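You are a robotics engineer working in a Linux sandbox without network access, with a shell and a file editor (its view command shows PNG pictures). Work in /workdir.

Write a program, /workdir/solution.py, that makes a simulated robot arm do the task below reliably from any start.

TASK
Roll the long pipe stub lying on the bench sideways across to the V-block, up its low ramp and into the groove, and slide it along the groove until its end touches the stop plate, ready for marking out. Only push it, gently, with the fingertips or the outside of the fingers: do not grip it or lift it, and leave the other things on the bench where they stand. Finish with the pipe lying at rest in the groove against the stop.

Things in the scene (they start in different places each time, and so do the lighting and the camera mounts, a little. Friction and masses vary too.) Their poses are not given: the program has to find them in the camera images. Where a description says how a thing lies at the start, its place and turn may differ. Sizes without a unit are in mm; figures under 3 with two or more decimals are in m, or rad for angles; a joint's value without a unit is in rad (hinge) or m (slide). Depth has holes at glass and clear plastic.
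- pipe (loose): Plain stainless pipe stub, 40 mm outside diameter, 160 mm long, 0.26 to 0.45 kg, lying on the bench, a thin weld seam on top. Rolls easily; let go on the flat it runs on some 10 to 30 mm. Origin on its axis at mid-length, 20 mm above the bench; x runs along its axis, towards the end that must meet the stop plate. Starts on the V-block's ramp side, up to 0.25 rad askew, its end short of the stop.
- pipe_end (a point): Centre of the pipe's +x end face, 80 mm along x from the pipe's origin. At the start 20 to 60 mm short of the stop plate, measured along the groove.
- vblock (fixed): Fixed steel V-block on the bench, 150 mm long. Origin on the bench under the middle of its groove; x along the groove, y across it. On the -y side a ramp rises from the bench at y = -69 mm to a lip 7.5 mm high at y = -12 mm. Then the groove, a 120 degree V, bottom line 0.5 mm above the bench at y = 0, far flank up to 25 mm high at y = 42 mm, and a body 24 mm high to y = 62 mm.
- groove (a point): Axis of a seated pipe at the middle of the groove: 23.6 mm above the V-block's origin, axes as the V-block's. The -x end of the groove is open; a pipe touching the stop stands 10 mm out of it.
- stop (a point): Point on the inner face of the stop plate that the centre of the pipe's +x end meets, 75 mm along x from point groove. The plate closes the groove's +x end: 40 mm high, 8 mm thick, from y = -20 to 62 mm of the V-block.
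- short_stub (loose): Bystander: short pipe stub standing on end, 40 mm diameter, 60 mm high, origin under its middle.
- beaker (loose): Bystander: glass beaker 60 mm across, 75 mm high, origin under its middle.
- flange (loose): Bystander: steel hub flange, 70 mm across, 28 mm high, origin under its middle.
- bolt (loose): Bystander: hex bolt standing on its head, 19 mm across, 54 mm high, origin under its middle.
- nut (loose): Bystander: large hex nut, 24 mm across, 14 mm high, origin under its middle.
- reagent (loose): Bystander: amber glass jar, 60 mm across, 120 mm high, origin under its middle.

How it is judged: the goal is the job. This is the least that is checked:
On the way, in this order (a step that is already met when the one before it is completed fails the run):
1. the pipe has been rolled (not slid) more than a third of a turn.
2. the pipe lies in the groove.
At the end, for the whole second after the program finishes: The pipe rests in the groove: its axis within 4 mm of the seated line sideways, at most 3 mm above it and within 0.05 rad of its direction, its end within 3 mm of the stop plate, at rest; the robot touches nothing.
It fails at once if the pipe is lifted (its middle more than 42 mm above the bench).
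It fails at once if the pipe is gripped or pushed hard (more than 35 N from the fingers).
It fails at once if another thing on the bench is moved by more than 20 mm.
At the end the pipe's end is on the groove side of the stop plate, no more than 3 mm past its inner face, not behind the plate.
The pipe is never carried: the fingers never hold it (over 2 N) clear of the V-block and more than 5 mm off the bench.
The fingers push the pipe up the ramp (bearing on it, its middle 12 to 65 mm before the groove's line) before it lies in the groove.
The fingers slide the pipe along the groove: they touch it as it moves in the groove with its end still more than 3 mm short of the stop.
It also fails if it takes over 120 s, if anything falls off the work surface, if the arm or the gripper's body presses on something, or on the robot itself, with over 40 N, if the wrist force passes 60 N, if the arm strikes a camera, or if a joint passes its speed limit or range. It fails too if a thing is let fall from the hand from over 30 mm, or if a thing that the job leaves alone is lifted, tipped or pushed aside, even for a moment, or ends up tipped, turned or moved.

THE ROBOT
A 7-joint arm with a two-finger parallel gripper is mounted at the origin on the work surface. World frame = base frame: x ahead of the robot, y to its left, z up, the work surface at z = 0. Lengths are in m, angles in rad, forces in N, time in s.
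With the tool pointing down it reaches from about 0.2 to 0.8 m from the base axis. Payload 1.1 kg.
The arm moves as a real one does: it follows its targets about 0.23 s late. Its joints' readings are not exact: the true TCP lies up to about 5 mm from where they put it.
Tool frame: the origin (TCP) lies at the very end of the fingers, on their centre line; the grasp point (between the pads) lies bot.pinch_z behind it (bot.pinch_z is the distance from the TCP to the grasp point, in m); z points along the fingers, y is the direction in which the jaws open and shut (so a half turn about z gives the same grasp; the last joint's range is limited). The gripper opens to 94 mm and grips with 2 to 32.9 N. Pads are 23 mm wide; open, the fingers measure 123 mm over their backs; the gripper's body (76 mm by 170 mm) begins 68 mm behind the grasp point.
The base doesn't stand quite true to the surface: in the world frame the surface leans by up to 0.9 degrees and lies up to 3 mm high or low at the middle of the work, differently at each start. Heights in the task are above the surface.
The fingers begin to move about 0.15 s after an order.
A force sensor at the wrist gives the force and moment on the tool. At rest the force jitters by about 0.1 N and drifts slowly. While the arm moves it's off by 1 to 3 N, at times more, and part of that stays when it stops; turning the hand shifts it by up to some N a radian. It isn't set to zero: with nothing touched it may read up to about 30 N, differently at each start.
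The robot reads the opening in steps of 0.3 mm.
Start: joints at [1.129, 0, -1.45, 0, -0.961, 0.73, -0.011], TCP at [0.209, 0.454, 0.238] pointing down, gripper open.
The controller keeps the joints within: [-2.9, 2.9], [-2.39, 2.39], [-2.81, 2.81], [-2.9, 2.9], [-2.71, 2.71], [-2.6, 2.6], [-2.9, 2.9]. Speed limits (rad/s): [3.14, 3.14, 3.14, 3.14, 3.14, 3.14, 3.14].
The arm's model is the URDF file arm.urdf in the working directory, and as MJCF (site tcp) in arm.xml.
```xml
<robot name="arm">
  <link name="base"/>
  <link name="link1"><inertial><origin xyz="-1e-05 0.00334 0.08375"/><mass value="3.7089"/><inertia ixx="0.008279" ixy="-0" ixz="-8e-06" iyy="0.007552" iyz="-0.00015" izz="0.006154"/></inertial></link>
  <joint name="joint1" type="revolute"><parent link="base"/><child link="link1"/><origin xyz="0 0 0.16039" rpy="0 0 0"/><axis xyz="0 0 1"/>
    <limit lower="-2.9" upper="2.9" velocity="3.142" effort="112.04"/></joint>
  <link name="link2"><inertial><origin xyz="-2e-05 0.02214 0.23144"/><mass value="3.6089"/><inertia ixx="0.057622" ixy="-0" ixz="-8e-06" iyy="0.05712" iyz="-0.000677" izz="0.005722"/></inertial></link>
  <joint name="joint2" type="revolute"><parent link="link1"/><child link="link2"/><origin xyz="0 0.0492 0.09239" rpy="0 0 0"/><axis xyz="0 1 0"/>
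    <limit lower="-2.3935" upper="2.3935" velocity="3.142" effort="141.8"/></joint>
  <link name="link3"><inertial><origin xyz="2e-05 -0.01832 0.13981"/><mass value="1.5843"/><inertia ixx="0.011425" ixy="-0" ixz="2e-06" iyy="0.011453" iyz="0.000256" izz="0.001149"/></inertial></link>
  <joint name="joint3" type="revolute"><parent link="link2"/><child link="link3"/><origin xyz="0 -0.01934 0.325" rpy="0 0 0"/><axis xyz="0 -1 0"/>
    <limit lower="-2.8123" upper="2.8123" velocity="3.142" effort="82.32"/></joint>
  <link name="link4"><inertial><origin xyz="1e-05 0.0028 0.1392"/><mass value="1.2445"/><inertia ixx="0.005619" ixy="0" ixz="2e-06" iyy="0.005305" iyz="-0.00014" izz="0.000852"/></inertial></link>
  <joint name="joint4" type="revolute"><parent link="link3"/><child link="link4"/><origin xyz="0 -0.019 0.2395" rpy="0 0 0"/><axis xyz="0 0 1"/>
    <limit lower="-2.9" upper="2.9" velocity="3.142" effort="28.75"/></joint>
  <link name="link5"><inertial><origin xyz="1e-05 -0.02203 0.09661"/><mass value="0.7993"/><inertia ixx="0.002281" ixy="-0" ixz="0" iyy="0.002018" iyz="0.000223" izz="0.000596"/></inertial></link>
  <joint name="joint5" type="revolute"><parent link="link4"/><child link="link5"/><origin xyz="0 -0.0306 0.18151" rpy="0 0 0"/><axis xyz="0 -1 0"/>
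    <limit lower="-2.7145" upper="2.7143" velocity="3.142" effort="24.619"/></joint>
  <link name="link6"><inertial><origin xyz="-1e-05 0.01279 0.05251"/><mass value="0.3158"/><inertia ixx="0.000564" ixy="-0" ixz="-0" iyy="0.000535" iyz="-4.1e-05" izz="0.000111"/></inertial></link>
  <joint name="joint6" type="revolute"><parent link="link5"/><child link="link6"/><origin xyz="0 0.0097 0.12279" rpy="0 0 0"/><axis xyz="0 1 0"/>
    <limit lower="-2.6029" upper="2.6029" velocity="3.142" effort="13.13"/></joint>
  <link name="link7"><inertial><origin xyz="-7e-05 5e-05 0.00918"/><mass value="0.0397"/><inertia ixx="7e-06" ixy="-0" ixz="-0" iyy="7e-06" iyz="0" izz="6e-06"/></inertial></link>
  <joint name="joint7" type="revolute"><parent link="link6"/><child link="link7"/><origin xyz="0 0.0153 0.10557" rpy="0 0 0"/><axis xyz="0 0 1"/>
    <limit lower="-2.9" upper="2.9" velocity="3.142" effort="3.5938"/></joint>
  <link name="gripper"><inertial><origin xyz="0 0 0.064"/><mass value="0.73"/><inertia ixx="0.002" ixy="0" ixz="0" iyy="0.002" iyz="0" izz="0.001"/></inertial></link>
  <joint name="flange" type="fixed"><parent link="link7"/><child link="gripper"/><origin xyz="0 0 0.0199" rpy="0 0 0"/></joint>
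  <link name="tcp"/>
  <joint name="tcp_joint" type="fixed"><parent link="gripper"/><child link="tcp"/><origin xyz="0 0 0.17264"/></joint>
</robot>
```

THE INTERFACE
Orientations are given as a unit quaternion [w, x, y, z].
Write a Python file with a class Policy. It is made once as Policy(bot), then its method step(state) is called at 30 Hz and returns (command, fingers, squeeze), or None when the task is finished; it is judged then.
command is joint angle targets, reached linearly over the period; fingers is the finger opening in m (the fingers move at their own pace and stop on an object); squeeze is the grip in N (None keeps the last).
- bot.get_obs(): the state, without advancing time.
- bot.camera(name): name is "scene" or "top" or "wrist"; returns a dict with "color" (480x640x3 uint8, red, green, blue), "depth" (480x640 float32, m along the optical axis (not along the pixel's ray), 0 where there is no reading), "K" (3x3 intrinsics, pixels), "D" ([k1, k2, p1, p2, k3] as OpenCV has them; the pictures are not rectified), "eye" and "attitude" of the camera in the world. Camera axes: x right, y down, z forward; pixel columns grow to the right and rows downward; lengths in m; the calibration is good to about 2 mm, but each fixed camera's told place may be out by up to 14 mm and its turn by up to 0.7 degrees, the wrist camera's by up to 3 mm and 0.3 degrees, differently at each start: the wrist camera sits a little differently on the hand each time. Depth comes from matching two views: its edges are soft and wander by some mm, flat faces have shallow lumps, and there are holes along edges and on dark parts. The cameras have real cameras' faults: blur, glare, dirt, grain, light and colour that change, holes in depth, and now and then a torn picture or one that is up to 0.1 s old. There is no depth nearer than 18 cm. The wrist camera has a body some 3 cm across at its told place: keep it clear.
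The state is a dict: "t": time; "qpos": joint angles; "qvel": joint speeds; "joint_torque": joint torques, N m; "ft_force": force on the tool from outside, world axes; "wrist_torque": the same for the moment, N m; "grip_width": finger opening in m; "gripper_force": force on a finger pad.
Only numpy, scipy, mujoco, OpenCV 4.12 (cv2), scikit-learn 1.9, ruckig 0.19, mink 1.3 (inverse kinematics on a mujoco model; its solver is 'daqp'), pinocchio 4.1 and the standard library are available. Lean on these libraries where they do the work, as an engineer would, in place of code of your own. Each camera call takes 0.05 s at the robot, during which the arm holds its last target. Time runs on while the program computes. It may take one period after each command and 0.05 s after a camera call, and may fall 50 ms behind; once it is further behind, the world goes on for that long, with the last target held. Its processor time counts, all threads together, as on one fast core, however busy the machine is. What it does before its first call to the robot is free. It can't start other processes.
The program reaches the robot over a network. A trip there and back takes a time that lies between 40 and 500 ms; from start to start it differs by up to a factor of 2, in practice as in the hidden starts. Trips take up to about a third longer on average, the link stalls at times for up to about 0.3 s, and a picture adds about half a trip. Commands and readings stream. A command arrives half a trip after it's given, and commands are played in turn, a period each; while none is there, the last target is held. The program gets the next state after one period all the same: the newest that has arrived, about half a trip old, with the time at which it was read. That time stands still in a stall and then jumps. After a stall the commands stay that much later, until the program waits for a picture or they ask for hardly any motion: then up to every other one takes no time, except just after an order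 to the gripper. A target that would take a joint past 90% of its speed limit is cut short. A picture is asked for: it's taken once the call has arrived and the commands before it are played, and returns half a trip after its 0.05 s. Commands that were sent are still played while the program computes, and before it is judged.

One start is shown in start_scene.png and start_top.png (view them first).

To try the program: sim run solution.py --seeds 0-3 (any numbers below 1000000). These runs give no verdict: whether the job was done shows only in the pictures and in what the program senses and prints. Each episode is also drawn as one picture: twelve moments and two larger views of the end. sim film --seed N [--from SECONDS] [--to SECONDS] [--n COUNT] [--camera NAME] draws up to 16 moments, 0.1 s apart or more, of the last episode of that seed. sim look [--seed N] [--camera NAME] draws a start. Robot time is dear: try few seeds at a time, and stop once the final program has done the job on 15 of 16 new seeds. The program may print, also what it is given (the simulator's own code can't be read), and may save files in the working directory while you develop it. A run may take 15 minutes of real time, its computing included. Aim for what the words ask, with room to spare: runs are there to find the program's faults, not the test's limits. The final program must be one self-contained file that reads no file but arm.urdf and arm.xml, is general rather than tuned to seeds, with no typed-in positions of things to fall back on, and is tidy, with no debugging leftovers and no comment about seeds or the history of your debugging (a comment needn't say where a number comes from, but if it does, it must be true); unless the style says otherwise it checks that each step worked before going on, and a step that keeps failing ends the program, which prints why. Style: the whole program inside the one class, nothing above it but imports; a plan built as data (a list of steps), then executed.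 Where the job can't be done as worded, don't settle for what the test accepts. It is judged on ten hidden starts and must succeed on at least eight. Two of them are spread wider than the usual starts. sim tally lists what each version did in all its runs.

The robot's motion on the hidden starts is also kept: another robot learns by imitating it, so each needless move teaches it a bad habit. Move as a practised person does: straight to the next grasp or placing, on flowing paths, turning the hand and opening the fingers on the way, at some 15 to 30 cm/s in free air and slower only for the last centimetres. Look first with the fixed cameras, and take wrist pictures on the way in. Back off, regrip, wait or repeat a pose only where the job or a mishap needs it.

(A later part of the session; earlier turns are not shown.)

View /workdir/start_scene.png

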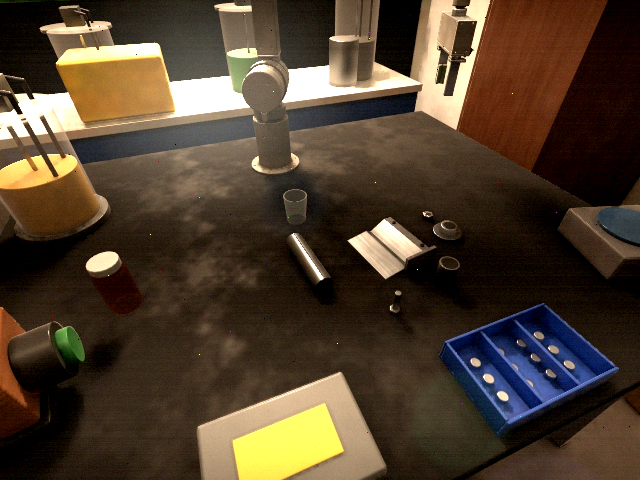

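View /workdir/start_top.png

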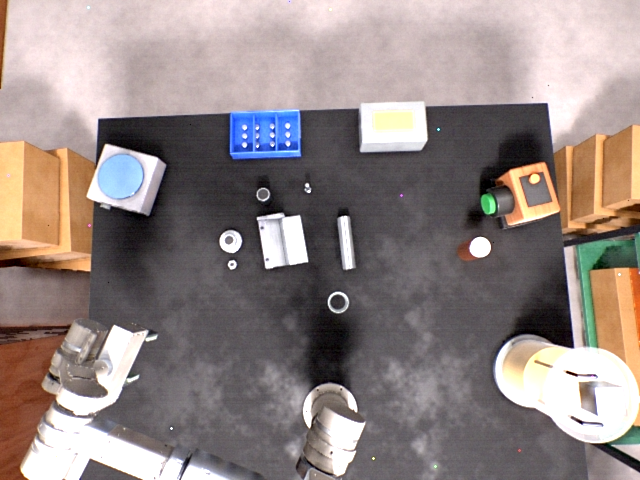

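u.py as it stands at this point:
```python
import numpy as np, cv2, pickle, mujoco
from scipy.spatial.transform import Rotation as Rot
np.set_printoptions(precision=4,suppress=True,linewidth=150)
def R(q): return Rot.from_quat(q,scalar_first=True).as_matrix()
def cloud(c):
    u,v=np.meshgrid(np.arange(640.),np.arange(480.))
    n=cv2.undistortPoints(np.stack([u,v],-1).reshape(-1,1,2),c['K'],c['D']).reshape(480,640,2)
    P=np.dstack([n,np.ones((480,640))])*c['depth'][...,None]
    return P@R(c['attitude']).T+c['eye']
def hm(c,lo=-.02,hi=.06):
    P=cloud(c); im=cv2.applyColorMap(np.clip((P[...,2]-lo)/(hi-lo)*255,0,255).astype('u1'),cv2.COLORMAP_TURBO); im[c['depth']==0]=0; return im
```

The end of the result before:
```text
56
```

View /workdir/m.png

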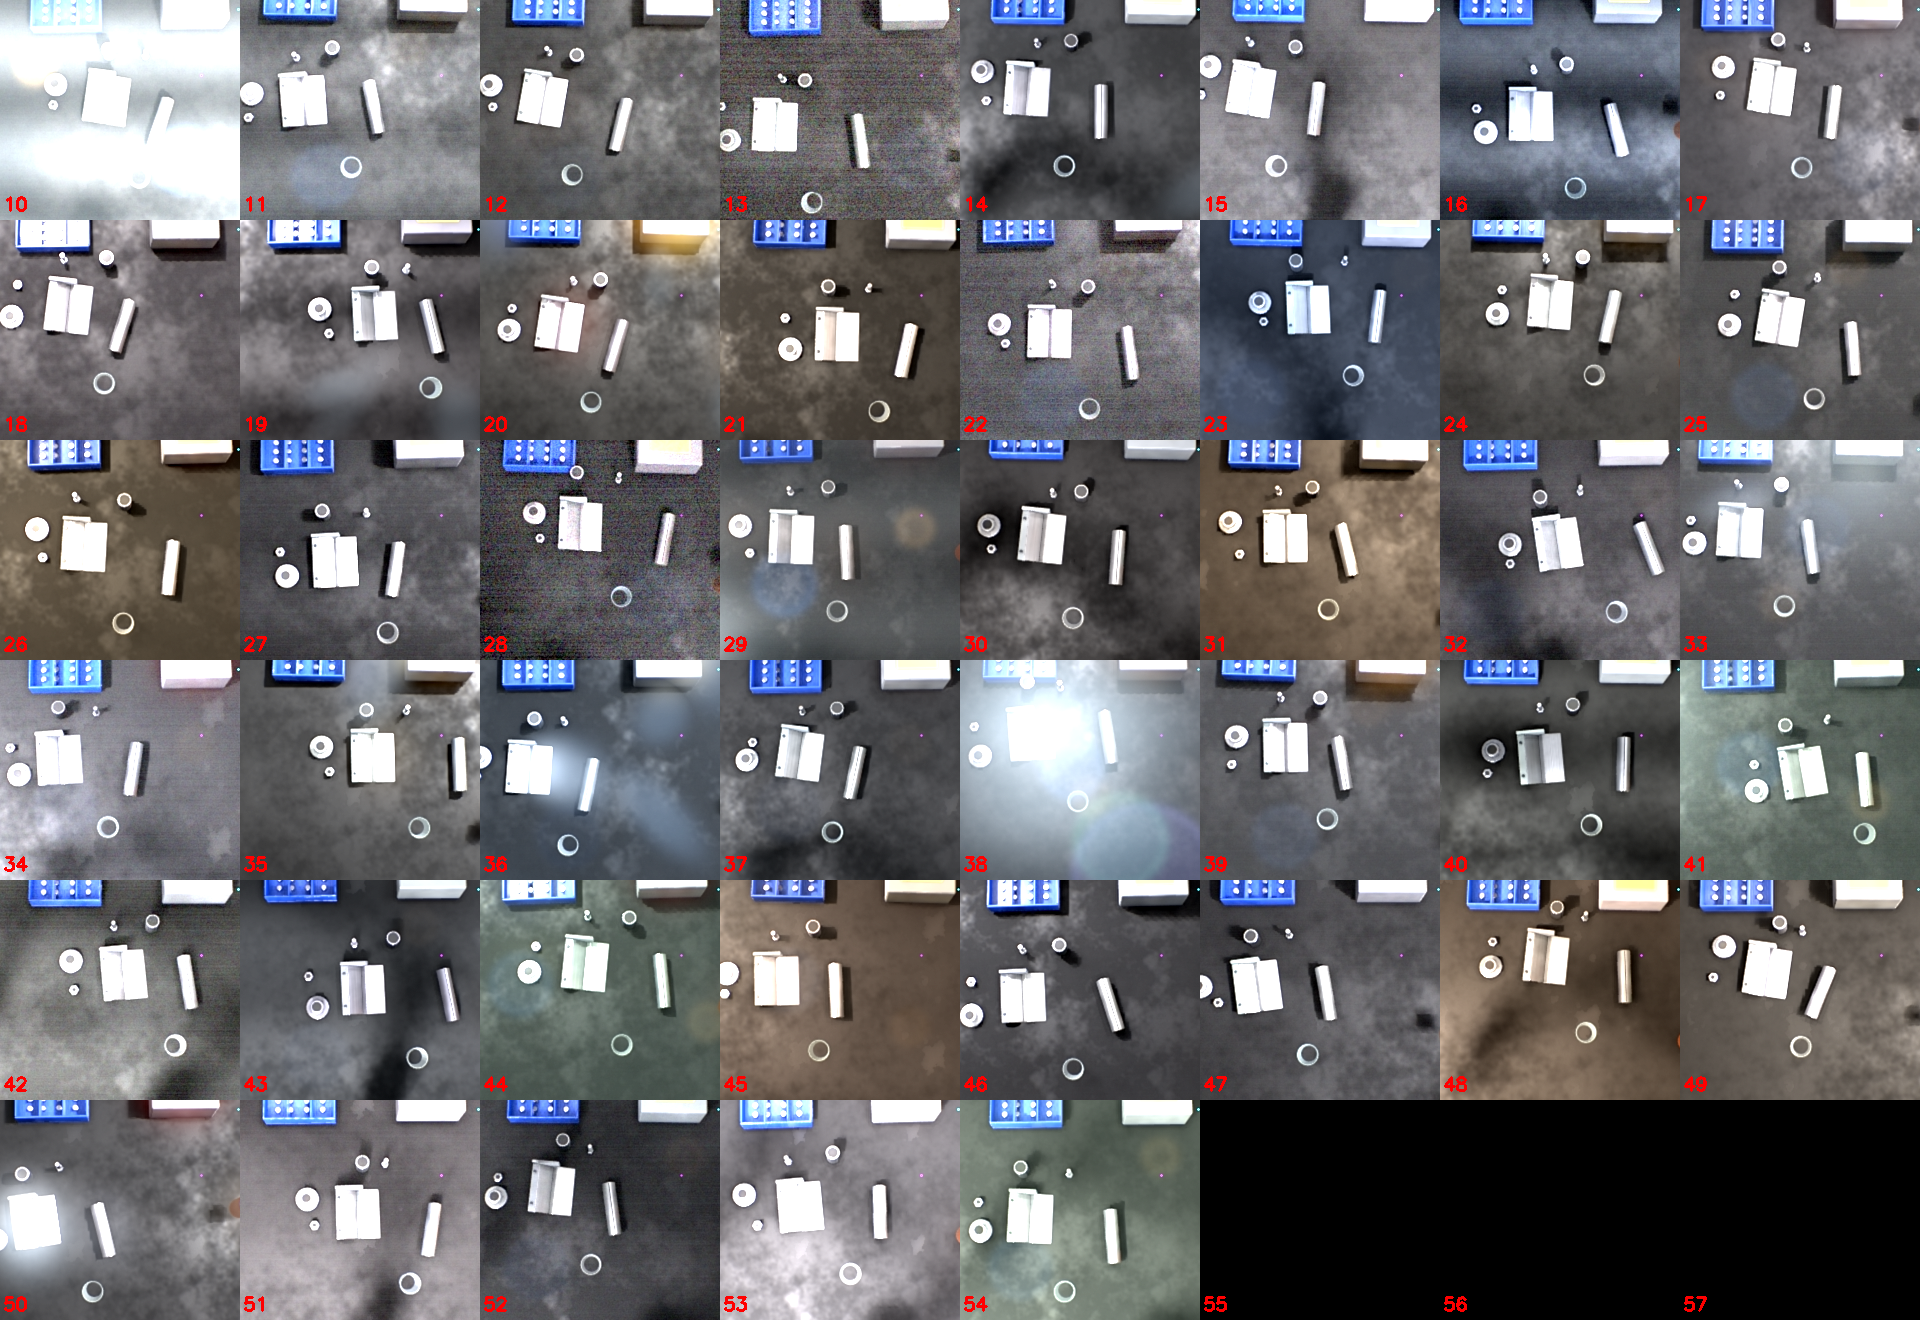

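```bash
cd /workdir; cat > jt.py <<'E'
import sys
from u import *
d=pickle.load(open(sys.argv[1],'rb'))
m=mujoco.MjModel.from_xml_path('arm.xml');D=mujoco.MjData(m)
L=d['log']; lag=int(sys.argv[5])
for i in range(*map(int,sys.argv[2:5])):
    st,r,pose,b=L[i]; D.qpos[:]=r[0]; mujoco.mj_kinematics(m,D)
    print(i,np.round(1e3*(D.site_xpos[0]-pose[:3]),1),np.round(r[0],3),np.round(1e3*(L[i+lag][0]['qpos']-r[0])))
E
python jt.py data/e2_9670.pkl 240 300 3 16; python jt.py data/e1_9670.pkl 160 200 2 16; python jt.py data/e2_9670.pkl 490 530 3 16
```

```text
240 [-0.  0. -0.] [-0.01   0.314 -1.678 -0.432 -0.79   0.423 -1.341] [ -3.   1.   1. -16.   4.  -3.   3.]
243 [-0.  0.  0.] [-0.018  0.312 -1.677 -0.419 -0.789  0.422 -1.354] [ -2.  -0.   1.  -7.   3.  -2. -12.]
246 [-0.  0.  0.] [-0.043  0.303 -1.674 -0.373 -0.785  0.419 -1.397] [  1.   2.  -0.  -3.  -0.   1. -15.]
249 [0. 0. 0.] [-0.09   0.292 -1.667 -0.29  -0.779  0.417 -1.477] [  3.   6.  -1.  -4.  -1.   3. -14.]
252 [0. 0. 0.] [-0.15   0.285 -1.657 -0.185 -0.773  0.423 -1.576] [ 11.   9.  -4. -12.  -3.   3.  -2.]
255 [0. 0. 0.] [-0.212  0.286 -1.646 -0.078 -0.767  0.436 -1.677] [11.  8. -8. -4. -6.  6. -3.]
258 [0.  0.1 0. ] [-0.274  0.296 -1.633  0.027 -0.764  0.458 -1.776] [ 20.   4. -10. -15.  -7.   4.  10.]
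261 [0.  0.1 0. ] [-0.333  0.313 -1.619  0.127 -0.762  0.485 -1.869] [ 23.   1. -11. -21.  -7.   1.  16.]
264 [0. 0. 0.] [-0.384  0.336 -1.604  0.214 -0.763  0.516 -1.949] [ 28.  -3. -14. -29.  -6.  -4.  25.]
267 [0. 0. 0.] [-0.416  0.354 -1.595  0.274 -0.763  0.54  -1.999] [ 30.  -8. -16. -34.  -5.  -9.  30.]
270 [0. 0. 0.] [-0.424  0.359 -1.595  0.3   -0.761  0.551 -2.015] [ 25.  -8. -15. -28.  -5.  -9.  24.]
273 [0. 0. 0.] [-0.417  0.356 -1.601  0.306 -0.758  0.552 -2.012] [ 16.  -4.  -9. -18.  -4.  -6.  13.]
276 [0. 0. 0.] [-0.407  0.351 -1.607  0.307 -0.756  0.55  -2.003] [ 5.  1. -3. -7. -2. -3.  4.]
279 [0. 0. 0.] [-0.397  0.346 -1.613  0.309 -0.754  0.547 -1.994] [-3.  6.  3. -4. -1. -0.  1.]
282 [0. 0. 0.] [-0.387  0.341 -1.619  0.31  -0.753  0.545 -1.985] [-7.  7.  7. -3. -1.  2. -2.]
285 [0. 0. 0.] [-0.377  0.337 -1.625  0.312 -0.752  0.542 -1.976] [-5.  4.  5. -2. -0.  2. -1.]
288 [0. 0. 0.] [-0.366  0.333 -1.63   0.313 -0.751  0.539 -1.967] [-4.  3.  3. -0. -1.  2. -1.]
291 [0. 0. 0.] [-0.356  0.329 -1.635  0.315 -0.75   0.536 -1.958] [-0.  1.  1.  0. -0.  1.  0.]
294 [0. 0. 0.] [-0.346  0.325 -1.639  0.316 -0.749  0.533 -1.948] [-1.  1.  1. -0. -0.  1. -1.]
297 [0. 0. 0.] [-0.335  0.321 -1.644  0.317 -0.748  0.53  -1.939] [-2.  1.  1. -1. -0.  1. -2.]
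160 [0.  0.1 0. ] [-0.39   0.334 -1.595  0.015 -0.739  0.481 -1.903] [-0.  0.  0.  1.  0. -0. -0.]
162 [0.  0.1 0. ] [-0.39   0.334 -1.595  0.015 -0.739  0.481 -1.903] [-0. -0. -0.  1.  0.  0. -0.]
164 [0.  0.1 0. ] [-0.39   0.334 -1.595  0.015 -0.739  0.481 -1.903] [-1. -0. -0.  1. -0.  0. -0.]
166 [0.  0.1 0. ] [-0.389  0.334 -1.596  0.015 -0.739  0.481 -1.902] [-1.  0. -0.  1.  0.  0. -1.]
168 [0.  0.1 0. ] [-0.388  0.333 -1.597  0.015 -0.739  0.48  -1.901] [-3.  1. -1.  1.  0. -1.  0.]
170 [0.  0.1 0. ] [-0.385  0.332 -1.598  0.015 -0.739  0.48  -1.898] [-4.  2. -1.  1.  1. -1.  1.]
172 [0.  0.1 0. ] [-0.381  0.33  -1.6    0.015 -0.74   0.479 -1.894] [-6.  4.  0.  1.  1. -0. -1.]
174 [0.  0.1 0. ] [-0.376  0.327 -1.603  0.015 -0.74   0.478 -1.889] [-4.  6. -1.  1.  2. -0.  0.]
176 [0.  0.1 0. ] [-0.37   0.325 -1.606  0.015 -0.741  0.477 -1.883] [-4.  7. -0.  1.  2.  0. -1.]
178 [0.  0.1 0. ] [-0.364  0.322 -1.609  0.015 -0.741  0.476 -1.877] [-3.  6.  0.  1.  3.  0. -1.]
180 [0.  0.1 0. ] [-0.359  0.32  -1.612  0.015 -0.742  0.474 -1.872] [-2.  4.  0.  1.  4.  0. -0.]
182 [0.  0.1 0. ] [-0.353  0.317 -1.615  0.015 -0.743  0.473 -1.866] [-2.  3.  1.  1.  4. -0. -1.]
184 [0.  0.1 0. ] [-0.347  0.315 -1.618  0.015 -0.743  0.472 -1.86 ] [-2.  2.  1.  1.  2.  0. -1.]
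186 [0.  0.1 0. ] [-0.341  0.312 -1.62   0.015 -0.744  0.472 -1.854] [-0.  1.  0.  1.  1.  0. -1.]
188 [0.  0.1 0. ] [-0.335  0.31  -1.623  0.015 -0.744  0.471 -1.848] [-1.  1.  0.  1.  1.  0. -1.]
190 [0.  0.1 0. ] [-0.329  0.308 -1.626  0.015 -0.745  0.47  -1.843] [-1.  1.  1.  0.  1.  0. -1.]
192 [0.  0.1 0. ] [-0.324  0.305 -1.628  0.015 -0.745  0.469 -1.837] [-1.  1.  1.  0.  1.  0. -1.]
194 [0.  0.1 0. ] [-0.318  0.303 -1.631  0.015 -0.746  0.468 -1.831] [-0.  0.  0.  0.  0.  0. -0.]
196 [0.  0.1 0. ] [-0.312  0.301 -1.633  0.016 -0.746  0.467 -1.825] [-0.  0.  0.  0.  0.  0. -0.]
198 [0.  0.1 0. ] [-0.306  0.299 -1.636  0.016 -0.746  0.466 -1.819] [-0.  0.  0.  0.  0.  0. -0.]
490 [0. 0. 0.] [ 0.201  0.01  -1.931  0.017 -0.819  0.38  -1.302] [ 0.  0.  0. -1.  0.  0. -0.]
493 [0. 0. 0.] [ 0.201  0.011 -1.93   0.017 -0.819  0.38  -1.302] [ 0.  1. -1.  0.  0. -0.  0.]
496 [0. 0. 0.] [ 0.2    0.015 -1.927  0.017 -0.818  0.381 -1.303] [ 1.  0. -4.  0.  0. -1.  1.]
499 [0. 0. 0.] [ 0.198  0.022 -1.92   0.017 -0.816  0.384 -1.304] [ 3.  2. -5.  0.  0. -2.  1.]
502 [0. 0. 0.] [ 0.196  0.032 -1.91   0.017 -0.813  0.387 -1.307] [ 5.  0. -5.  0. -1.  0.  1.]
505 [0. 0. 0.] [ 0.194  0.043 -1.899  0.017 -0.809  0.39  -1.309] [ 7.  1. -4.  0. -2.  0.  1.]
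508 [0. 0. 0.] [ 0.191  0.054 -1.888  0.017 -0.806  0.393 -1.311] [ 5.  0. -2.  0. -1. -0.  1.]
511 [0. 0. 0.] [ 0.189  0.064 -1.877  0.017 -0.804  0.396 -1.314] [ 4. -1. -2.  0. -1. -1.  1.]
514 [0. 0. 0.] [ 0.187  0.075 -1.866  0.017 -0.801  0.399 -1.316] [ 2. -0. -1.  0. -1. -0.  0.]
517 [0. 0. 0.] [ 0.185  0.086 -1.855  0.017 -0.798  0.402 -1.318] [ 1. -0. -1.  0. -1.  0.  0.]
520 [0. 0. 0.] [ 0.183  0.096 -1.844  0.017 -0.795  0.405 -1.32 ] [ 1. -1. -1.  0. -1. -0.  0.]
523 [0. 0. 0.] [ 0.18   0.107 -1.833  0.017 -0.792  0.408 -1.322] [ 1. -1. -1.  0. -1. -0.  0.]
526 [0. 0. 0.] [ 0.178  0.117 -1.822  0.017 -0.79   0.412 -1.324] [ 1. -2. -2.  0. -1. -0.  0.]
529 [0. 0. 0.] [ 0.176  0.128 -1.811  0.017 -0.787  0.415 -1.326] [ 0. -1. -1.  0. -1. -0.  0.]
```

```bash
cd /workdir; python -c "
import cv2,numpy as np,os
ims=[]
for i in list(range(1,4))+list(range(10,55)):
    f=f'pics/look_{i}.png'
    im=cv2.imread(f)[140:340,300:540].copy(); cv2.putText(im,str(i),(3,190),0,.6,(0,0,255),2); ims.append(im)
cv2.imwrite('m.png',np.vstack([np.hstack(ims[i:i+8]) for i in range(0,48,8)]))
from u import *
d=pickle.load(open('data/c0.pkl','rb'));P=cloud(d['top'][0]);print('box',P[120,390],P[150,390],'tray',P[154,260])
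"
```

View /workdir/m.png

```text
box [ 0.8417 -0.2062  0.0737] [ 0.7772 -0.217  -0.0104] tray [ 0.7738  0.2002 -0.0115]
```

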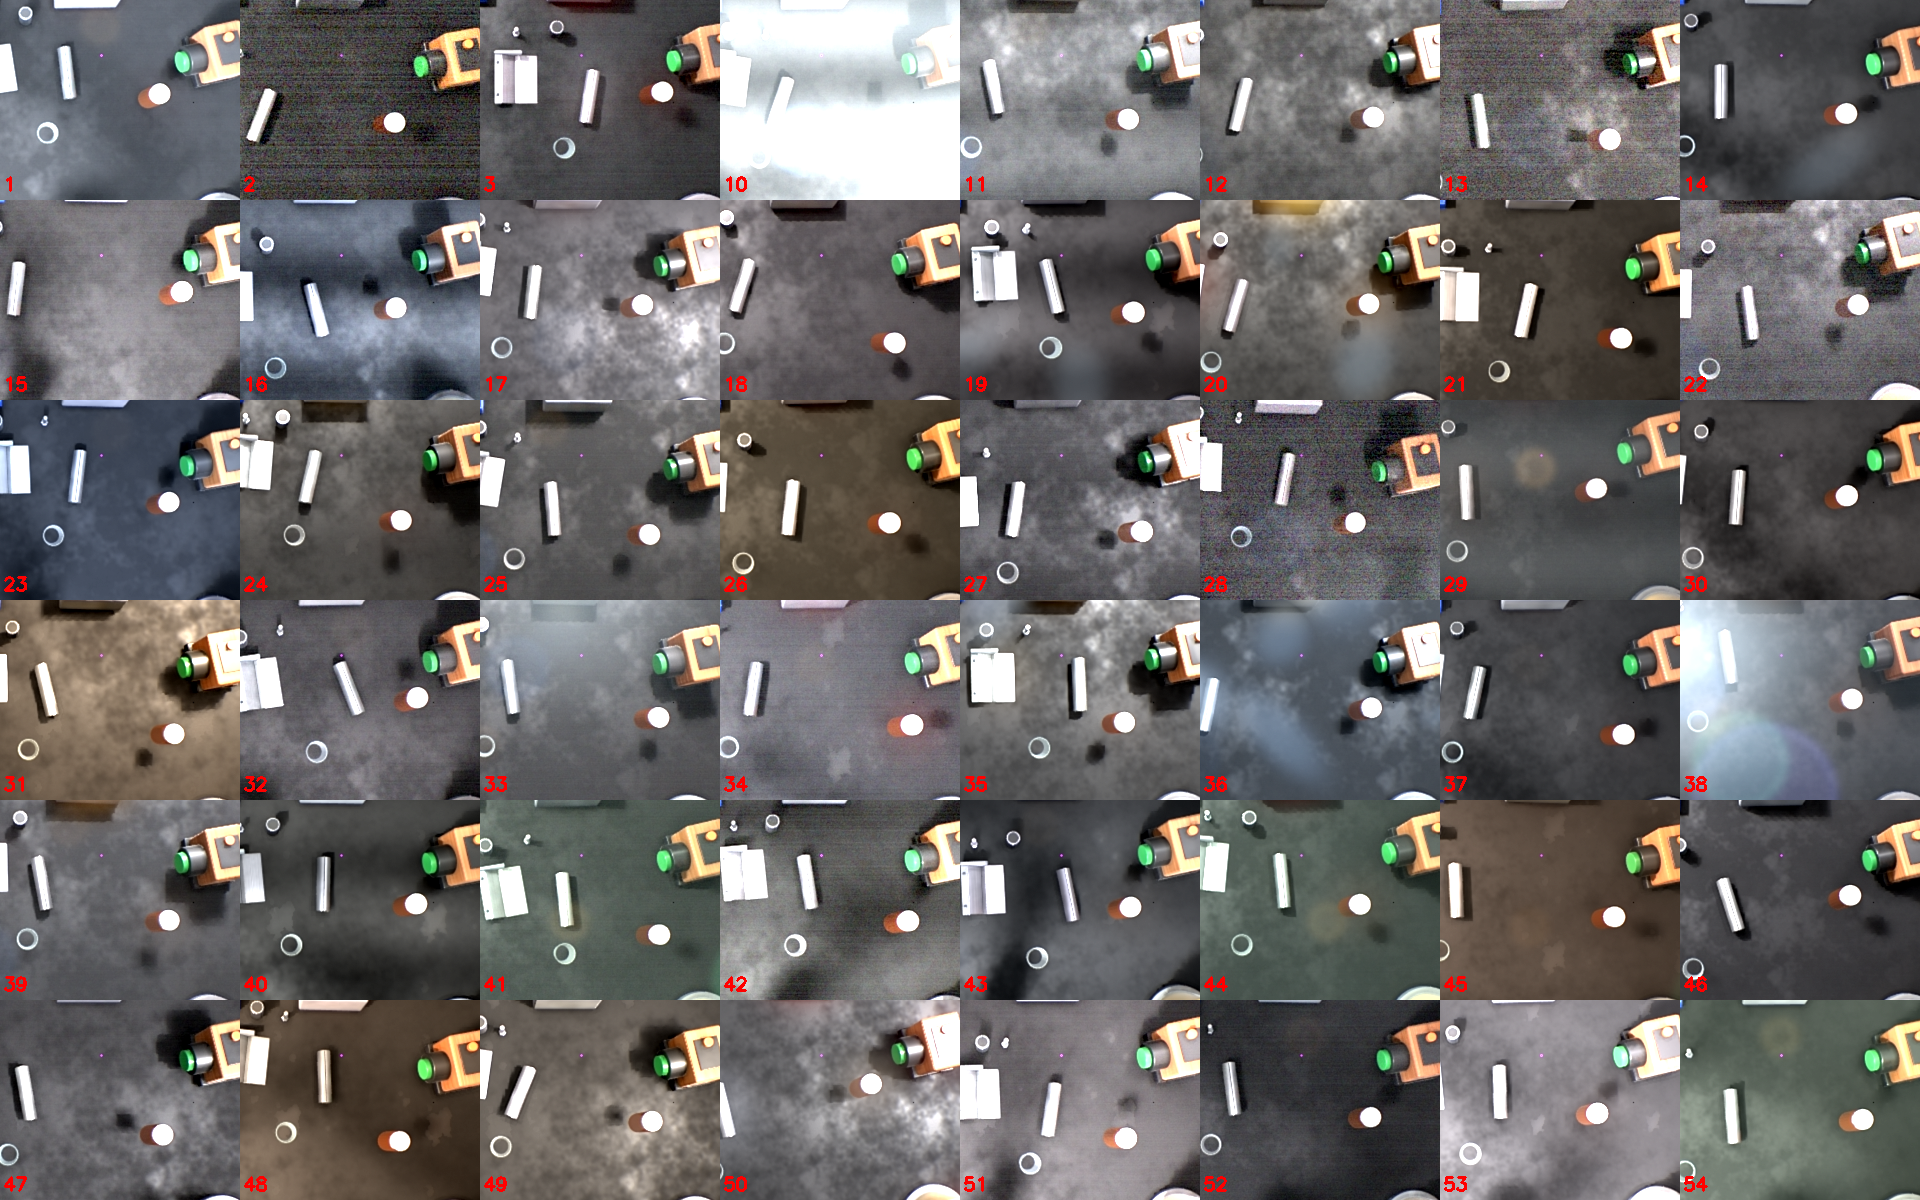

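```bash
cd /workdir; cat > solution.py <<'E'
import itertools

import cv2
import mink
import mujoco
import numpy as np
from scipy.ndimage import gaussian_filter, map_coordinates, uniform_filter1d
from scipy.optimize import least_squares
from scipy.spatial.transform import Rotation


class Policy:
    """Rolls the pipe into the V-block's groove and slides it up to the stop plate.

    Places are in the V-block's frame: x along the groove, y across it, z above the bench.
    A hand pose is [world position, rotation vector from the start attitude, finger opening].
    """

    DT = 1 / 30
    TRIES = 3

    # Pipe and V-block.
    RADIUS = 0.020
    HALF_LENGTH = 0.080
    STOP_X = 0.075
    PROFILE_Y = (-0.069, -0.012, 0.0, 0.042, 0.043, 0.062)
    PROFILE_Z = (0.0, 0.0075, 0.0005, 0.025, 0.024, 0.024)
    SEAT_RISE = 0.0036
    PIPE_WINDOW = (0.100, 0.040)
    BLOCK_WINDOW = (0.100, 0.085)
    RASTER_CELL = 0.001
    RASTER_HALF = 130

    # Hand.
    OPEN = 0.094
    FINGER_EDGE = 0.0115
    FINGER_BACK = 0.017
    BODY_CENTRE = (0.0, 0.0, -0.13)
    BODY_HALF = (0.038, 0.085, 0.05)
    CAMERA_RISE = 0.17

    # Pushing. Fingertips that lead the hand bear below the pipe's axis, so their friction can't lock it.
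    LEAN = 0.3
    ROLL_Z = 0.011
    END_Z = 0.017
    STANDOFF = 0.013
    HOVER_Z = 0.065
    LOOK_Z = 0.115
    CLEARANCE = 0.015
    ARRIVAL_GAPS = (0.014, 0.062)
    STOP_FORCE = 6.0
    SNAG_FORCE = 15.0

    # Speeds.
    TRAVEL = 0.27
    NEAR = 0.15
    ROLL = 0.08
    PUSH = 0.05
    CREEP = 0.003

    def __init__(self, bot):
        self.bot = bot
        model = mujoco.MjModel.from_xml_path("arm.xml")
        self.arm = mink.Configuration(model)
        self.reach = mink.FrameTask("tcp", "site", 1.0, 0.5)
        self.posture = mink.PostureTask(model, 0.003)
        self.limits = [mink.ConfigurationLimit(model)]
        self.rasters = {blur: self.rasterise(blur) for blur in (0.005, 0.0015)}

        self.state = bot.get_obs()
        self.arm.update(self.state["qpos"])
        self.posture.set_target(self.state["qpos"])
        start = self.arm.get_transform_frame_to_world("tcp", "site").as_matrix()
        self.home = Rotation.from_matrix(start[:3, :3])
        self.pose = np.r_[start[:3, 3], 0, 0, 0, self.state["grip_width"]]

        self.fixed_cameras = itertools.cycle(("top", "scene"))
        self.block = None  # V-block frame in the world
        self.pipe = None  # x, y, skew, rise above lying on the bench
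        self.pipe_start = None
        self.tall = None  # points on tall things, world axes, from the V-block's origin
        self.felt_stop = False
        self.trouble = ""

        self.plan = [
            {"name": "find the V-block and pipe", "do": self.survey, "done": lambda: self.block is not None},
            {"name": "measure them from the wrist", "do": self.overlook, "done": lambda: self.pipe is not None},
            {"name": "line the pipe up with the ramp", "do": self.line_up, "done": self.lined_up},
            {"name": "roll the pipe into the groove", "do": self.roll, "done": self.seated},
            {"name": "slide the pipe to the stop", "do": self.slide, "done": self.at_stop},
        ]
        self.script = self.execute()

    def step(self, state):
        self.state = state
        return next(self.script, None)

    def execute(self):
        """Does the first step whose check isn't met, until all are met or one keeps failing."""
        tries = {step["name"]: 0 for step in self.plan}
        while step := next((s for s in self.plan if not s["done"]()), None):
            if tries[step["name"]] == self.TRIES:
                print(f"Stopped: could not {step['name']} in {self.TRIES} tries: {self.trouble or self.describe()}")
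                return
            tries[step["name"]] += 1
            self.trouble = ""
            yield from step["do"]()
            print(f"{self.state['t']:5.1f} s  {step['name']}: {self.trouble or self.describe()}")
        print("Done: the pipe lies in the groove against the stop.")

    # ---------------------------------------------------------------- checks

    def gap(self):
        """Distance from the stop at which the pipe's end meets the groove's line, if it rolls straight on."""
        x, y, skew, _ = self.pipe
        return self.STOP_X - x - y * np.tan(skew) - self.HALF_LENGTH / np.cos(skew)

    def seated(self):
        _, y, skew, rise = self.pipe
        return abs(y) < 0.004 and abs(skew) < 0.04 and rise < self.SEAT_RISE + 0.004

    def lined_up(self):
        return self.pipe[1] > self.PROFILE_Y[1] - self.RADIUS or self.ARRIVAL_GAPS[0] < self.gap() < self.ARRIVAL_GAPS[1]

    def at_stop(self):
        return self.felt_stop and self.gap() < 0.003

    def describe(self):
        if self.pipe is None:
            return "both seen"
        _, y, skew, rise = self.pipe
        return (f"pipe {y * 1e3:.1f} mm beside the groove, {skew:.3f} rad askew, {rise * 1e3:.1f} mm up, "
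                f"in line to end {self.gap() * 1e3:.1f} mm short of the stop")

    # ---------------------------------------------------------------- steps

    def survey(self):
        """Finds the V-block, the pipe and the tall things with a fixed camera."""
        yield self.command(self.pose)
        world = self.cloud(next(self.fixed_cameras), 1)
        radius = np.hypot(world[:, 0], world[:, 1])
        world = world[(radius > 0.2) & (radius < 0.9) & (world[:, 0] > 0.1) & (np.abs(world[:, 2] - 0.05) < 0.11)]
        bench = self.fit_bench(world)
        block = bench is not None and self.search(
            self.within(bench, world), self.block_height, self.BLOCK_WINDOW, np.arange(-np.pi, np.pi, 0.1))
        found = block and self.measure(world, bench @ self.frame(*block), tolerance=0.006)
        if not found:
            self.trouble = "the fixed camera doesn't show them both"
            return
        self.block, self.pipe_start = found
        self.tall = self.tall_points(world)

    def overlook(self):
        """Goes to above the pipe, high enough to see it and the groove together."""
        x, y = self.pipe_start[:2]
        height = (0.075 - y) / 0.7 - self.CAMERA_RISE
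        yield from self.glide((self.hand(x, y - 0.03, max(height, 0.18), lean=self.LEAN), self.TRAVEL), blend=9)
        yield from self.look()

    def line_up(self):
        """A pipe rolls at right angles to its axis: nudges it endwise so that this leads onto the ramp."""
        x, y, skew, _ = self.pipe
        shift = (self.gap() - np.clip(self.gap(), 0.026, 0.046)) * np.cos(skew)
        side = -np.sign(shift)

        def beyond_end(distance, z, lean):
            along = side * (self.HALF_LENGTH + self.FINGER_BACK + distance)
            return self.hand(x + along * np.cos(skew), y + along * np.sin(skew) + self.RADIUS * np.tan(lean), z,
                             yaw=skew, lean=lean, opening=0.0)

        lean = self.roomy((0.0, -0.15, -0.3), lambda lean: [beyond_end(d, self.END_Z, lean)
                                                            for d in (self.STANDOFF, -abs(shift))])
        if lean is None:
            return
        yield from self.glide((beyond_end(self.STANDOFF, self.HOVER_Z + 0.02, lean), self.TRAVEL),
                              (beyond_end(self.STANDOFF, self.END_Z, lean), self.NEAR),
                              (beyond_end(-abs(shift), self.END_Z + 0.002, lean), self.PUSH), guarded=True)
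        view = self.hand(x + shift, y - 0.045, self.LOOK_Z + 0.02, lean=0.0)
        yield from self.glide((self.moved(side * 0.008, 0, 0.003, opening=0.0), self.PUSH),
                              (self.moved(side * 0.01, 0, 0.06, opening=0.0), self.NEAR), (view, self.TRAVEL))
        yield from self.look(block_in_view=False)

    def roll(self):
        """Rolls the pipe with both fingers held square to the groove, so that they square it as it drops in."""
        x, y, skew, _ = self.pipe
        lag = abs(np.tan(skew)) * (self.OPEN / 2 + 0.008)
        first = y - lag - self.STANDOFF

        def behind(axis_y, lean=self.LEAN, aside=0.0, above=0.0):
            z = self.ROLL_Z + self.ramp(axis_y - self.RADIUS - self.FINGER_EDGE)
            below = self.RADIUS + self.ramp(axis_y) - z
            back = (self.RADIUS + self.FINGER_EDGE - below * np.sin(lean)) / np.cos(lean)
            middle = x - (min(axis_y + lag, 0.0) - y) * np.tan(skew)
            opening = self.OPEN - 2 * max(abs(aside) - 0.015, 0.0)
            return self.hand(middle + aside, axis_y - back, z + above, lean=lean, opening=opening)

        # Beside a tall thing the hand starts more upright or off the middle, and settles as it goes.
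        settled = min(first + 0.08, -0.05)
        stances = sorted(itertools.product((self.LEAN, 0.15, 0.0, -0.1), (0.0, 0.025, -0.025, 0.05, -0.05)),
                         key=lambda s: (self.LEAN - s[0]) + 5 * abs(s[1]))
        stance = self.roomy(stances, lambda s: np.linspace(behind(first, *s), behind(settled), 4))
        if stance is None:
            return
        marks = ((settled, self.ROLL), (-0.05, self.ROLL), (-0.037, self.PUSH), (-0.015, self.PUSH), (-0.004, 0.03))
        yield from self.glide((behind(first, *stance, above=self.HOVER_Z - self.ROLL_Z), self.TRAVEL),
                              (behind(first, *stance), self.NEAR),
                              *((behind(mark), speed) for mark, speed in marks if mark > first), guarded=True)
        view = self.hand(np.clip(-self.gap() - 0.04, -0.08, -0.05), -0.035, self.LOOK_Z, opening=0.0)
        yield from self.glide((self.moved(0, -0.012, 0.012), self.ROLL),
                              (self.moved(0, -0.015, 0.045), self.NEAR), (view, self.NEAR))
        yield from self.look()

    def slide(self):
        """Pushes the pipe's free end with the back of a finger until the stop is felt."""
        def pushing(gap, z):
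            return self.hand(self.STOP_X - gap - 2 * self.HALF_LENGTH - self.FINGER_BACK, 0.0, z, opening=0.0)

        # The finger rises a little as it goes, so that its friction doesn't press the pipe down.
        start = max(self.gap(), 0.0) + self.STANDOFF
        free = yield from self.glide((pushing(start, self.HOVER_Z), self.NEAR), (pushing(start, self.END_Z), self.NEAR),
                                     (pushing(0.010, self.END_Z + 0.002), self.PUSH),
                                     (pushing(0.004, self.END_Z + 0.002), 0.02), guarded=True)
        self.felt_stop = False
        for gap in np.arange(0.004, -0.010, -self.CREEP * self.DT) if free else ():
            if self.finger_force() > self.STOP_FORCE:
                self.felt_stop = True
                break
            yield self.command(pushing(gap, self.END_Z + 0.002))
        view = self.hand(-0.085, -0.03, self.LOOK_Z, opening=0.0)
        yield from self.glide((self.moved(-0.014, 0, 0), self.PUSH), (self.moved(-0.014, 0, 0.045), self.NEAR),
                              (view, self.NEAR), blend=5)
        yield from self.look()

    # ---------------------------------------------------------------- seeing

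    def look(self, block_in_view=True):
        """Lets the arm come to rest and measures again with the wrist camera."""
        for _ in range(8):
            yield self.command(self.pose)
        for _ in range(2):
            found = self.measure(self.cloud("wrist", 2), self.block, 0.003, block_in_view)
            if found:
                self.block, self.pipe = found
                return
        self.pipe = None
        self.trouble = "the wrist camera doesn't show the pipe and V-block clearly"

    def cloud(self, name, stride):
        shot = self.bot.camera(name)
        v, u = np.array(np.nonzero(shot["depth"][::stride, ::stride] > 0)) * stride
        if not len(u):
            return np.empty((0, 3))
        rays = cv2.undistortPoints(np.c_[u, v].astype(np.float32)[:, None], shot["K"], shot["D"])[:, 0]
        local = np.c_[rays, np.ones(len(rays))] * shot["depth"][v, u, None]
        return Rotation.from_quat(shot["attitude"], scalar_first=True).apply(local) + shot["eye"]

    def measure(self, world, block, tolerance, block_in_view=True):
        """Fits bench, V-block and pipe to a cloud, given roughly the V-block's frame. None if they don't fit."""
        points = self.within(block, world)
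        points = points[(np.abs(points[:, :2] - (0, -0.13)) < (0.28, 0.3)).all(1)]
        bench = self.fit_bench(points[(np.abs(points[:, :2]) > self.BLOCK_WINDOW).any(1)])
        if bench is None:
            return None
        points = self.within(bench, points)
        above = points[(np.abs(points[:, 0] + 0.04) < 0.2) & (points[:, 1] < 0.07)]
        above[:, 2] -= self.block_height(above[:, 0], above[:, 1])
        pipe = self.search(above, self.pipe_height, self.PIPE_WINDOW, np.arange(-0.56, 0.57, 0.07))
        if pipe is None:
            return None

        on_pipe = self.window(points, pipe, self.PIPE_WINDOW, 2500)
        on_block = self.window(points, (0, 0, 0), self.BLOCK_WINDOW, 3500 if block_in_view else 0)
        if len(on_pipe) < 300 or (block_in_view and len(on_block) < 800):
            return None
        sample = np.r_[on_pipe, on_block]

        def misfit(p, rasters):
            shift = p[4:] if block_in_view else (0, 0, 0)
            ground = self.lookup(rasters["block"], sample, shift)
            top = self.lookup(rasters["pipe"], sample, p[:3]) + p[3] * self.lookup(rasters["cover"], sample, p[:3])
            return sample[:, 2] - np.maximum(ground, top)

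        guess = np.r_[pipe, 0.0, np.zeros(3 if block_in_view else 0)]
        for rasters in self.rasters.values():
            fit = least_squares(misfit, guess, args=(rasters,), loss="soft_l1", f_scale=0.002, max_nfev=15,
                                x_scale=np.array([1, 1, 15, 1, 1, 1, 15])[:len(guess)] * 0.005)
            guess = fit.x
        if max(np.abs(part).mean() for part in np.split(fit.fun, [len(on_pipe)]) if len(part)) > tolerance:
            return None
        shift = guess[4:] if block_in_view else (0, 0, 0)
        x, y, _ = self.within(self.frame(*shift), np.r_[guess[:2], 0])
        return block @ bench @ self.frame(*shift), np.array([x, y, guess[2] - shift[2], guess[3]])

    def fit_bench(self, points):
        """The frame that lies on the commonest near-level plane, straight above the points' origin."""
        points = points[np.abs(points[:, 2]) < 0.06]
        if len(points) < 1000:
            return None
        points = points[::max(1, len(points) // 6000)]
        terms = np.c_[points[:, :2], np.ones(len(points))]
        plane = np.array([0, 0, np.median(points[:, 2])])
        for band in (0.02, 0.012, 0.008, 0.005, 0.004, 0.003, 0.003):
            near = np.abs(terms @ plane - points[:, 2]) < band
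            plane = np.linalg.lstsq(terms[near], points[near, 2], rcond=None)[0]
        bench = np.eye(4)
        bench[:3, :3] = Rotation.align_vectors([[-plane[0], -plane[1], 1]], [[0, 0, 1]])[0].as_matrix()
        bench[2, 3] = plane[2]
        return bench

    def search(self, points, shape, window, yaws):
        """The (x, y, yaw) at which a shape best explains the height map, or None if it does so nowhere."""
        if len(points) < 1000:
            return None
        cell = 0.005
        low = points[:, :2].min(0)
        index = np.rint((points[:, :2] - low) / cell).astype(int)
        total, count = np.zeros((2, *index.max(0) + 1), np.float32)
        np.add.at(total, tuple(index.T), np.clip(points[:, 2], -0.01, 0.06).astype(np.float32))
        np.add.at(count, tuple(index.T), np.float32(1))
        heights = gaussian_filter(total, 0.7) / np.maximum(gaussian_filter(count, 0.7), 1e-3)
        gx, gy = np.mgrid[-24:25, -24:25] * cell
        best, least = None, 0.5
        for yaw in yaws:
            x, y = np.cos(yaw) * gx + np.sin(yaw) * gy, np.cos(yaw) * gy - np.sin(yaw) * gx
            mask = ((np.abs(x) < window[0]) & (np.abs(y) < window[1])).astype(np.float32)
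            model = gaussian_filter(shape(x, y), 0.8).astype(np.float32) * mask
            squares, products = (cv2.filter2D(image, -1, kernel, borderType=cv2.BORDER_CONSTANT)
                                 for image, kernel in ((heights ** 2, mask), (heights, model)))
            unexplained = 1 + (squares - 2 * products) / np.sum(model ** 2)
            at = np.unravel_index(unexplained.argmin(), unexplained.shape)
            if unexplained[at] < least:
                best, least = (*(low + np.array(at) * cell), yaw), unexplained[at]
        return best

    def tall_points(self, world):
        """Points on and below the tops of things that reach up to the gripper's body."""
        tops = world[self.within(self.block, world)[:, 2] > 0.07] - self.block[:3, 3]
        _, cell, count = np.unique(np.rint(tops / 0.012), axis=0, return_inverse=True, return_counts=True)
        tops = tops[count[cell.ravel()] >= 3]
        return np.concatenate([tops - (0, 0, drop) for drop in (0.0, 0.02, 0.04)])

    def ramp(self, y):
        return np.interp(y, self.PROFILE_Y[:2], self.PROFILE_Z[:2])

    def block_height(self, x, y):
        body = np.interp(y, self.PROFILE_Y, self.PROFILE_Z, 0, 0) * (np.abs(x) <= self.STOP_X)
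        plate = (x > self.STOP_X) & (x <= self.STOP_X + 0.008) & (y > -0.020) & (y < self.PROFILE_Y[-1])
        return np.where(plate, 0.040, body)

    def pipe_height(self, x, y):
        inside = (np.abs(x) <= self.HALF_LENGTH) & (np.abs(y) < self.RADIUS)
        return inside * (self.RADIUS + np.sqrt(np.maximum(self.RADIUS ** 2 - y ** 2, 0)))

    def rasterise(self, blur):
        x, y = (np.mgrid[-self.RASTER_HALF:self.RASTER_HALF, -self.RASTER_HALF:self.RASTER_HALF] + 0.5) * self.RASTER_CELL
        pipe = self.pipe_height(x, y)
        layers = {"block": self.block_height(x, y), "pipe": pipe, "cover": (pipe > 0).astype(float)}
        return {name: gaussian_filter(layer, blur / self.RASTER_CELL) for name, layer in layers.items()}

    def lookup(self, raster, points, place):
        local = self.within(self.frame(*place), points)[:, :2]
        return map_coordinates(raster, local.T / self.RASTER_CELL + self.RASTER_HALF - 0.5, order=1)

    def window(self, points, place, half, most):
        inside = points[(np.abs(self.within(self.frame(*place), points)[:, :2]) < half).all(1)]
        return inside[np.linspace(0, len(inside) - 1, min(most, len(inside))).astype(int)]

    @staticmethod
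    def frame(x, y, yaw):
        c, s = np.cos(yaw), np.sin(yaw)
        return np.array([[c, -s, 0, x], [s, c, 0, y], [0, 0, 1, 0], [0, 0, 0, 1]])

    @staticmethod
    def within(frame, points):
        return (points - frame[:3, 3]) @ frame[:3, :3]

    # ---------------------------------------------------------------- moving

    def hand(self, x, y, z, yaw=0.0, lean=0.0, opening=OPEN):
        """Fingers down and spread along the groove, camera on the +y side; lean swings the fingertips to +y."""
        down = Rotation.from_matrix([[0, -1, 0], [-1, 0, 0], [0, 0, -1]])
        turn = Rotation.from_matrix(self.block[:3, :3]) * Rotation.from_euler("ZX", [yaw, lean]) * down
        return np.r_[(self.block @ (x, y, z, 1))[:3], (turn * self.home.inv()).as_rotvec(), opening]

    def moved(self, dx, dy, dz):
        return self.pose + np.r_[self.block[:3, :3] @ (dx, dy, dz), np.zeros(4)]

    def attitude(self, pose):
        return Rotation.from_rotvec(pose[3:6]) * self.home

    def roomy(self, options, poses_for):
        """The first option that keeps the gripper's body well clear of tall things, else the clearest one."""
        def room(pose):
            local = self.attitude(pose).inv().apply(self.tall + self.block[:3, 3] - pose[:3]) - self.BODY_CENTRE
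            return np.linalg.norm(np.maximum(np.abs(local) - self.BODY_HALF, 0), axis=1).min(initial=self.CLEARANCE)

        best, most = None, 0.002
        for option in options:
            clearance = min(room(pose) for pose in poses_for(option))
            if clearance > most:
                best, most = option, clearance
            if most >= self.CLEARANCE:
                break
        if best is None:
            self.trouble = "a tall thing leaves no room for the hand"
        return best

    def finger_force(self):
        """The pad reading is half of what bears on one finger alone."""
        return 2 * self.state["gripper_force"]

    def command(self, pose):
        self.pose = pose
        self.reach.set_target(mink.SE3(np.r_[self.attitude(pose).as_quat(scalar_first=True), pose[:3]]))
        for _ in range(2):
            speed = mink.solve_ik(self.arm, [self.reach, self.posture], self.DT, "daqp", 1e-4, limits=self.limits)
            self.arm.integrate_inplace(speed, self.DT)
        return self.arm.q.copy(), float(pose[6]), None

    def glide(self, *legs, blend=7, guarded=False):
        """Runs through (pose, speed) legs with rounded corners. If guarded, backs off from a snag and returns False."""
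        poses = np.array([self.pose] + [pose for pose, _ in legs])
        speeds = np.array([speed for _, speed in legs])
        change = np.diff(poses, axis=0)
        lengths = np.maximum(np.linalg.norm(change[:, :3], axis=1), 0.25 * np.linalg.norm(change[:, 3:6], axis=1))
        times = np.r_[0, np.cumsum(lengths / speeds + 1e-6)]
        ticks = np.arange(-blend, times[-1] / self.DT + blend + 1) * self.DT
        path = np.column_stack([np.interp(ticks, times, column) for column in poses.T])
        for _ in range(2):
            path = uniform_filter1d(path, blend, axis=0, mode="nearest")
        unloaded = self.state["ft_force"]
        for i in range(2, len(path) - 1):
            if guarded and max(self.finger_force(), np.linalg.norm(self.state["ft_force"] - unloaded)) > self.SNAG_FORCE:
                self.trouble = "the fingers met too much resistance"
                for pose in path[i:max(i - 20, 0):-1]:
                    yield self.command(pose)
                return False
            yield self.command(path[i])
        return True
E
sed -i 's/, 0.003, opening=0.0), self.PUSH/, 0.003), self.PUSH/; s/0, 0.06, opening=0.0), self.NEAR/0, 0.06), self.NEAR/' solution.py
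cat > dev.py <<'E'
import sys; sys.path.insert(0,'/workdir')
import solution, rec
Policy=rec.wrap(solution.Policy,'d')
E
cat > off.py <<'E'
import sys,time
from u import *
import solution
for f in sys.argv[1:]:
    d=pickle.load(open(f,'rb')); print(f)
    sh=list(d['shots'])
    class B:
        def get_obs(s): return d['log'][0][0]
        def camera(s,n): return s.c
    b=B(); p=solution.Policy(b)
    for n,k,c in sh:
        b.c=c; t=time.process_time()
        if n!='wrist': list(p.survey()); print(n,p.trouble,p.pipe_start,len(p.tall),p.block[:3,3],'%.2f'%(time.process_time()-t))
        else:
            r=p.measure(p.cloud('wrist',2),p.block,.003) or p.measure(p.cloud('wrist',2),p.block,.003,False)
            if r: p.block,p.pipe=r; print(k,p.block[:3,3],'%.4f'%np.arctan2(p.block[1,0],p.block[0,0]),p.block[:3,2],p.pipe,'%.1f'%(p.gap()*1e3),'%.2f'%(time.process_time()-t))
            else: print(k,None)
E
OMP_NUM_THREADS=1 python off.py data/e1* data/e2*
```

```text
data/e1_9670.pkl
top  [-0.066  -0.2319 -0.2607 -0.0012] 14793 [ 0.5958  0.0829 -0.0071] 1.54
97 None
164 None
231 None
298 None
365 None
432 None
489 [ 0.5938  0.0872 -0.0032] -0.0716 [ 0.0014 -0.0144  0.9999] [-0.0057 -0.0006  0.0055  0.0037] 0.7 0.61
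data/e2_9670.pkl
top  [-0.066  -0.2319 -0.2607 -0.0012] 14793 [ 0.5958  0.0829 -0.0071] 1.50
107 [ 0.5963  0.0867 -0.0025] -0.0752 [ 0.0025 -0.0153  0.9999] [-0.0567 -0.2319 -0.2172 -0.0001] -1.4 0.48
165 None
240 None
386 None
433 [ 0.5939  0.0869 -0.0032] -0.0686 [ 0.0015 -0.0142  0.9999] [-0.0641 -0.0009  0.0109  0.0036] 59.1 0.66
491 None
674 None
724 [ 0.5933  0.0862 -0.0033] -0.0704 [ 0.0014 -0.0143  0.9999] [-0.0049  0.0001  0.0052  0.0035] -0.1 0.66
```

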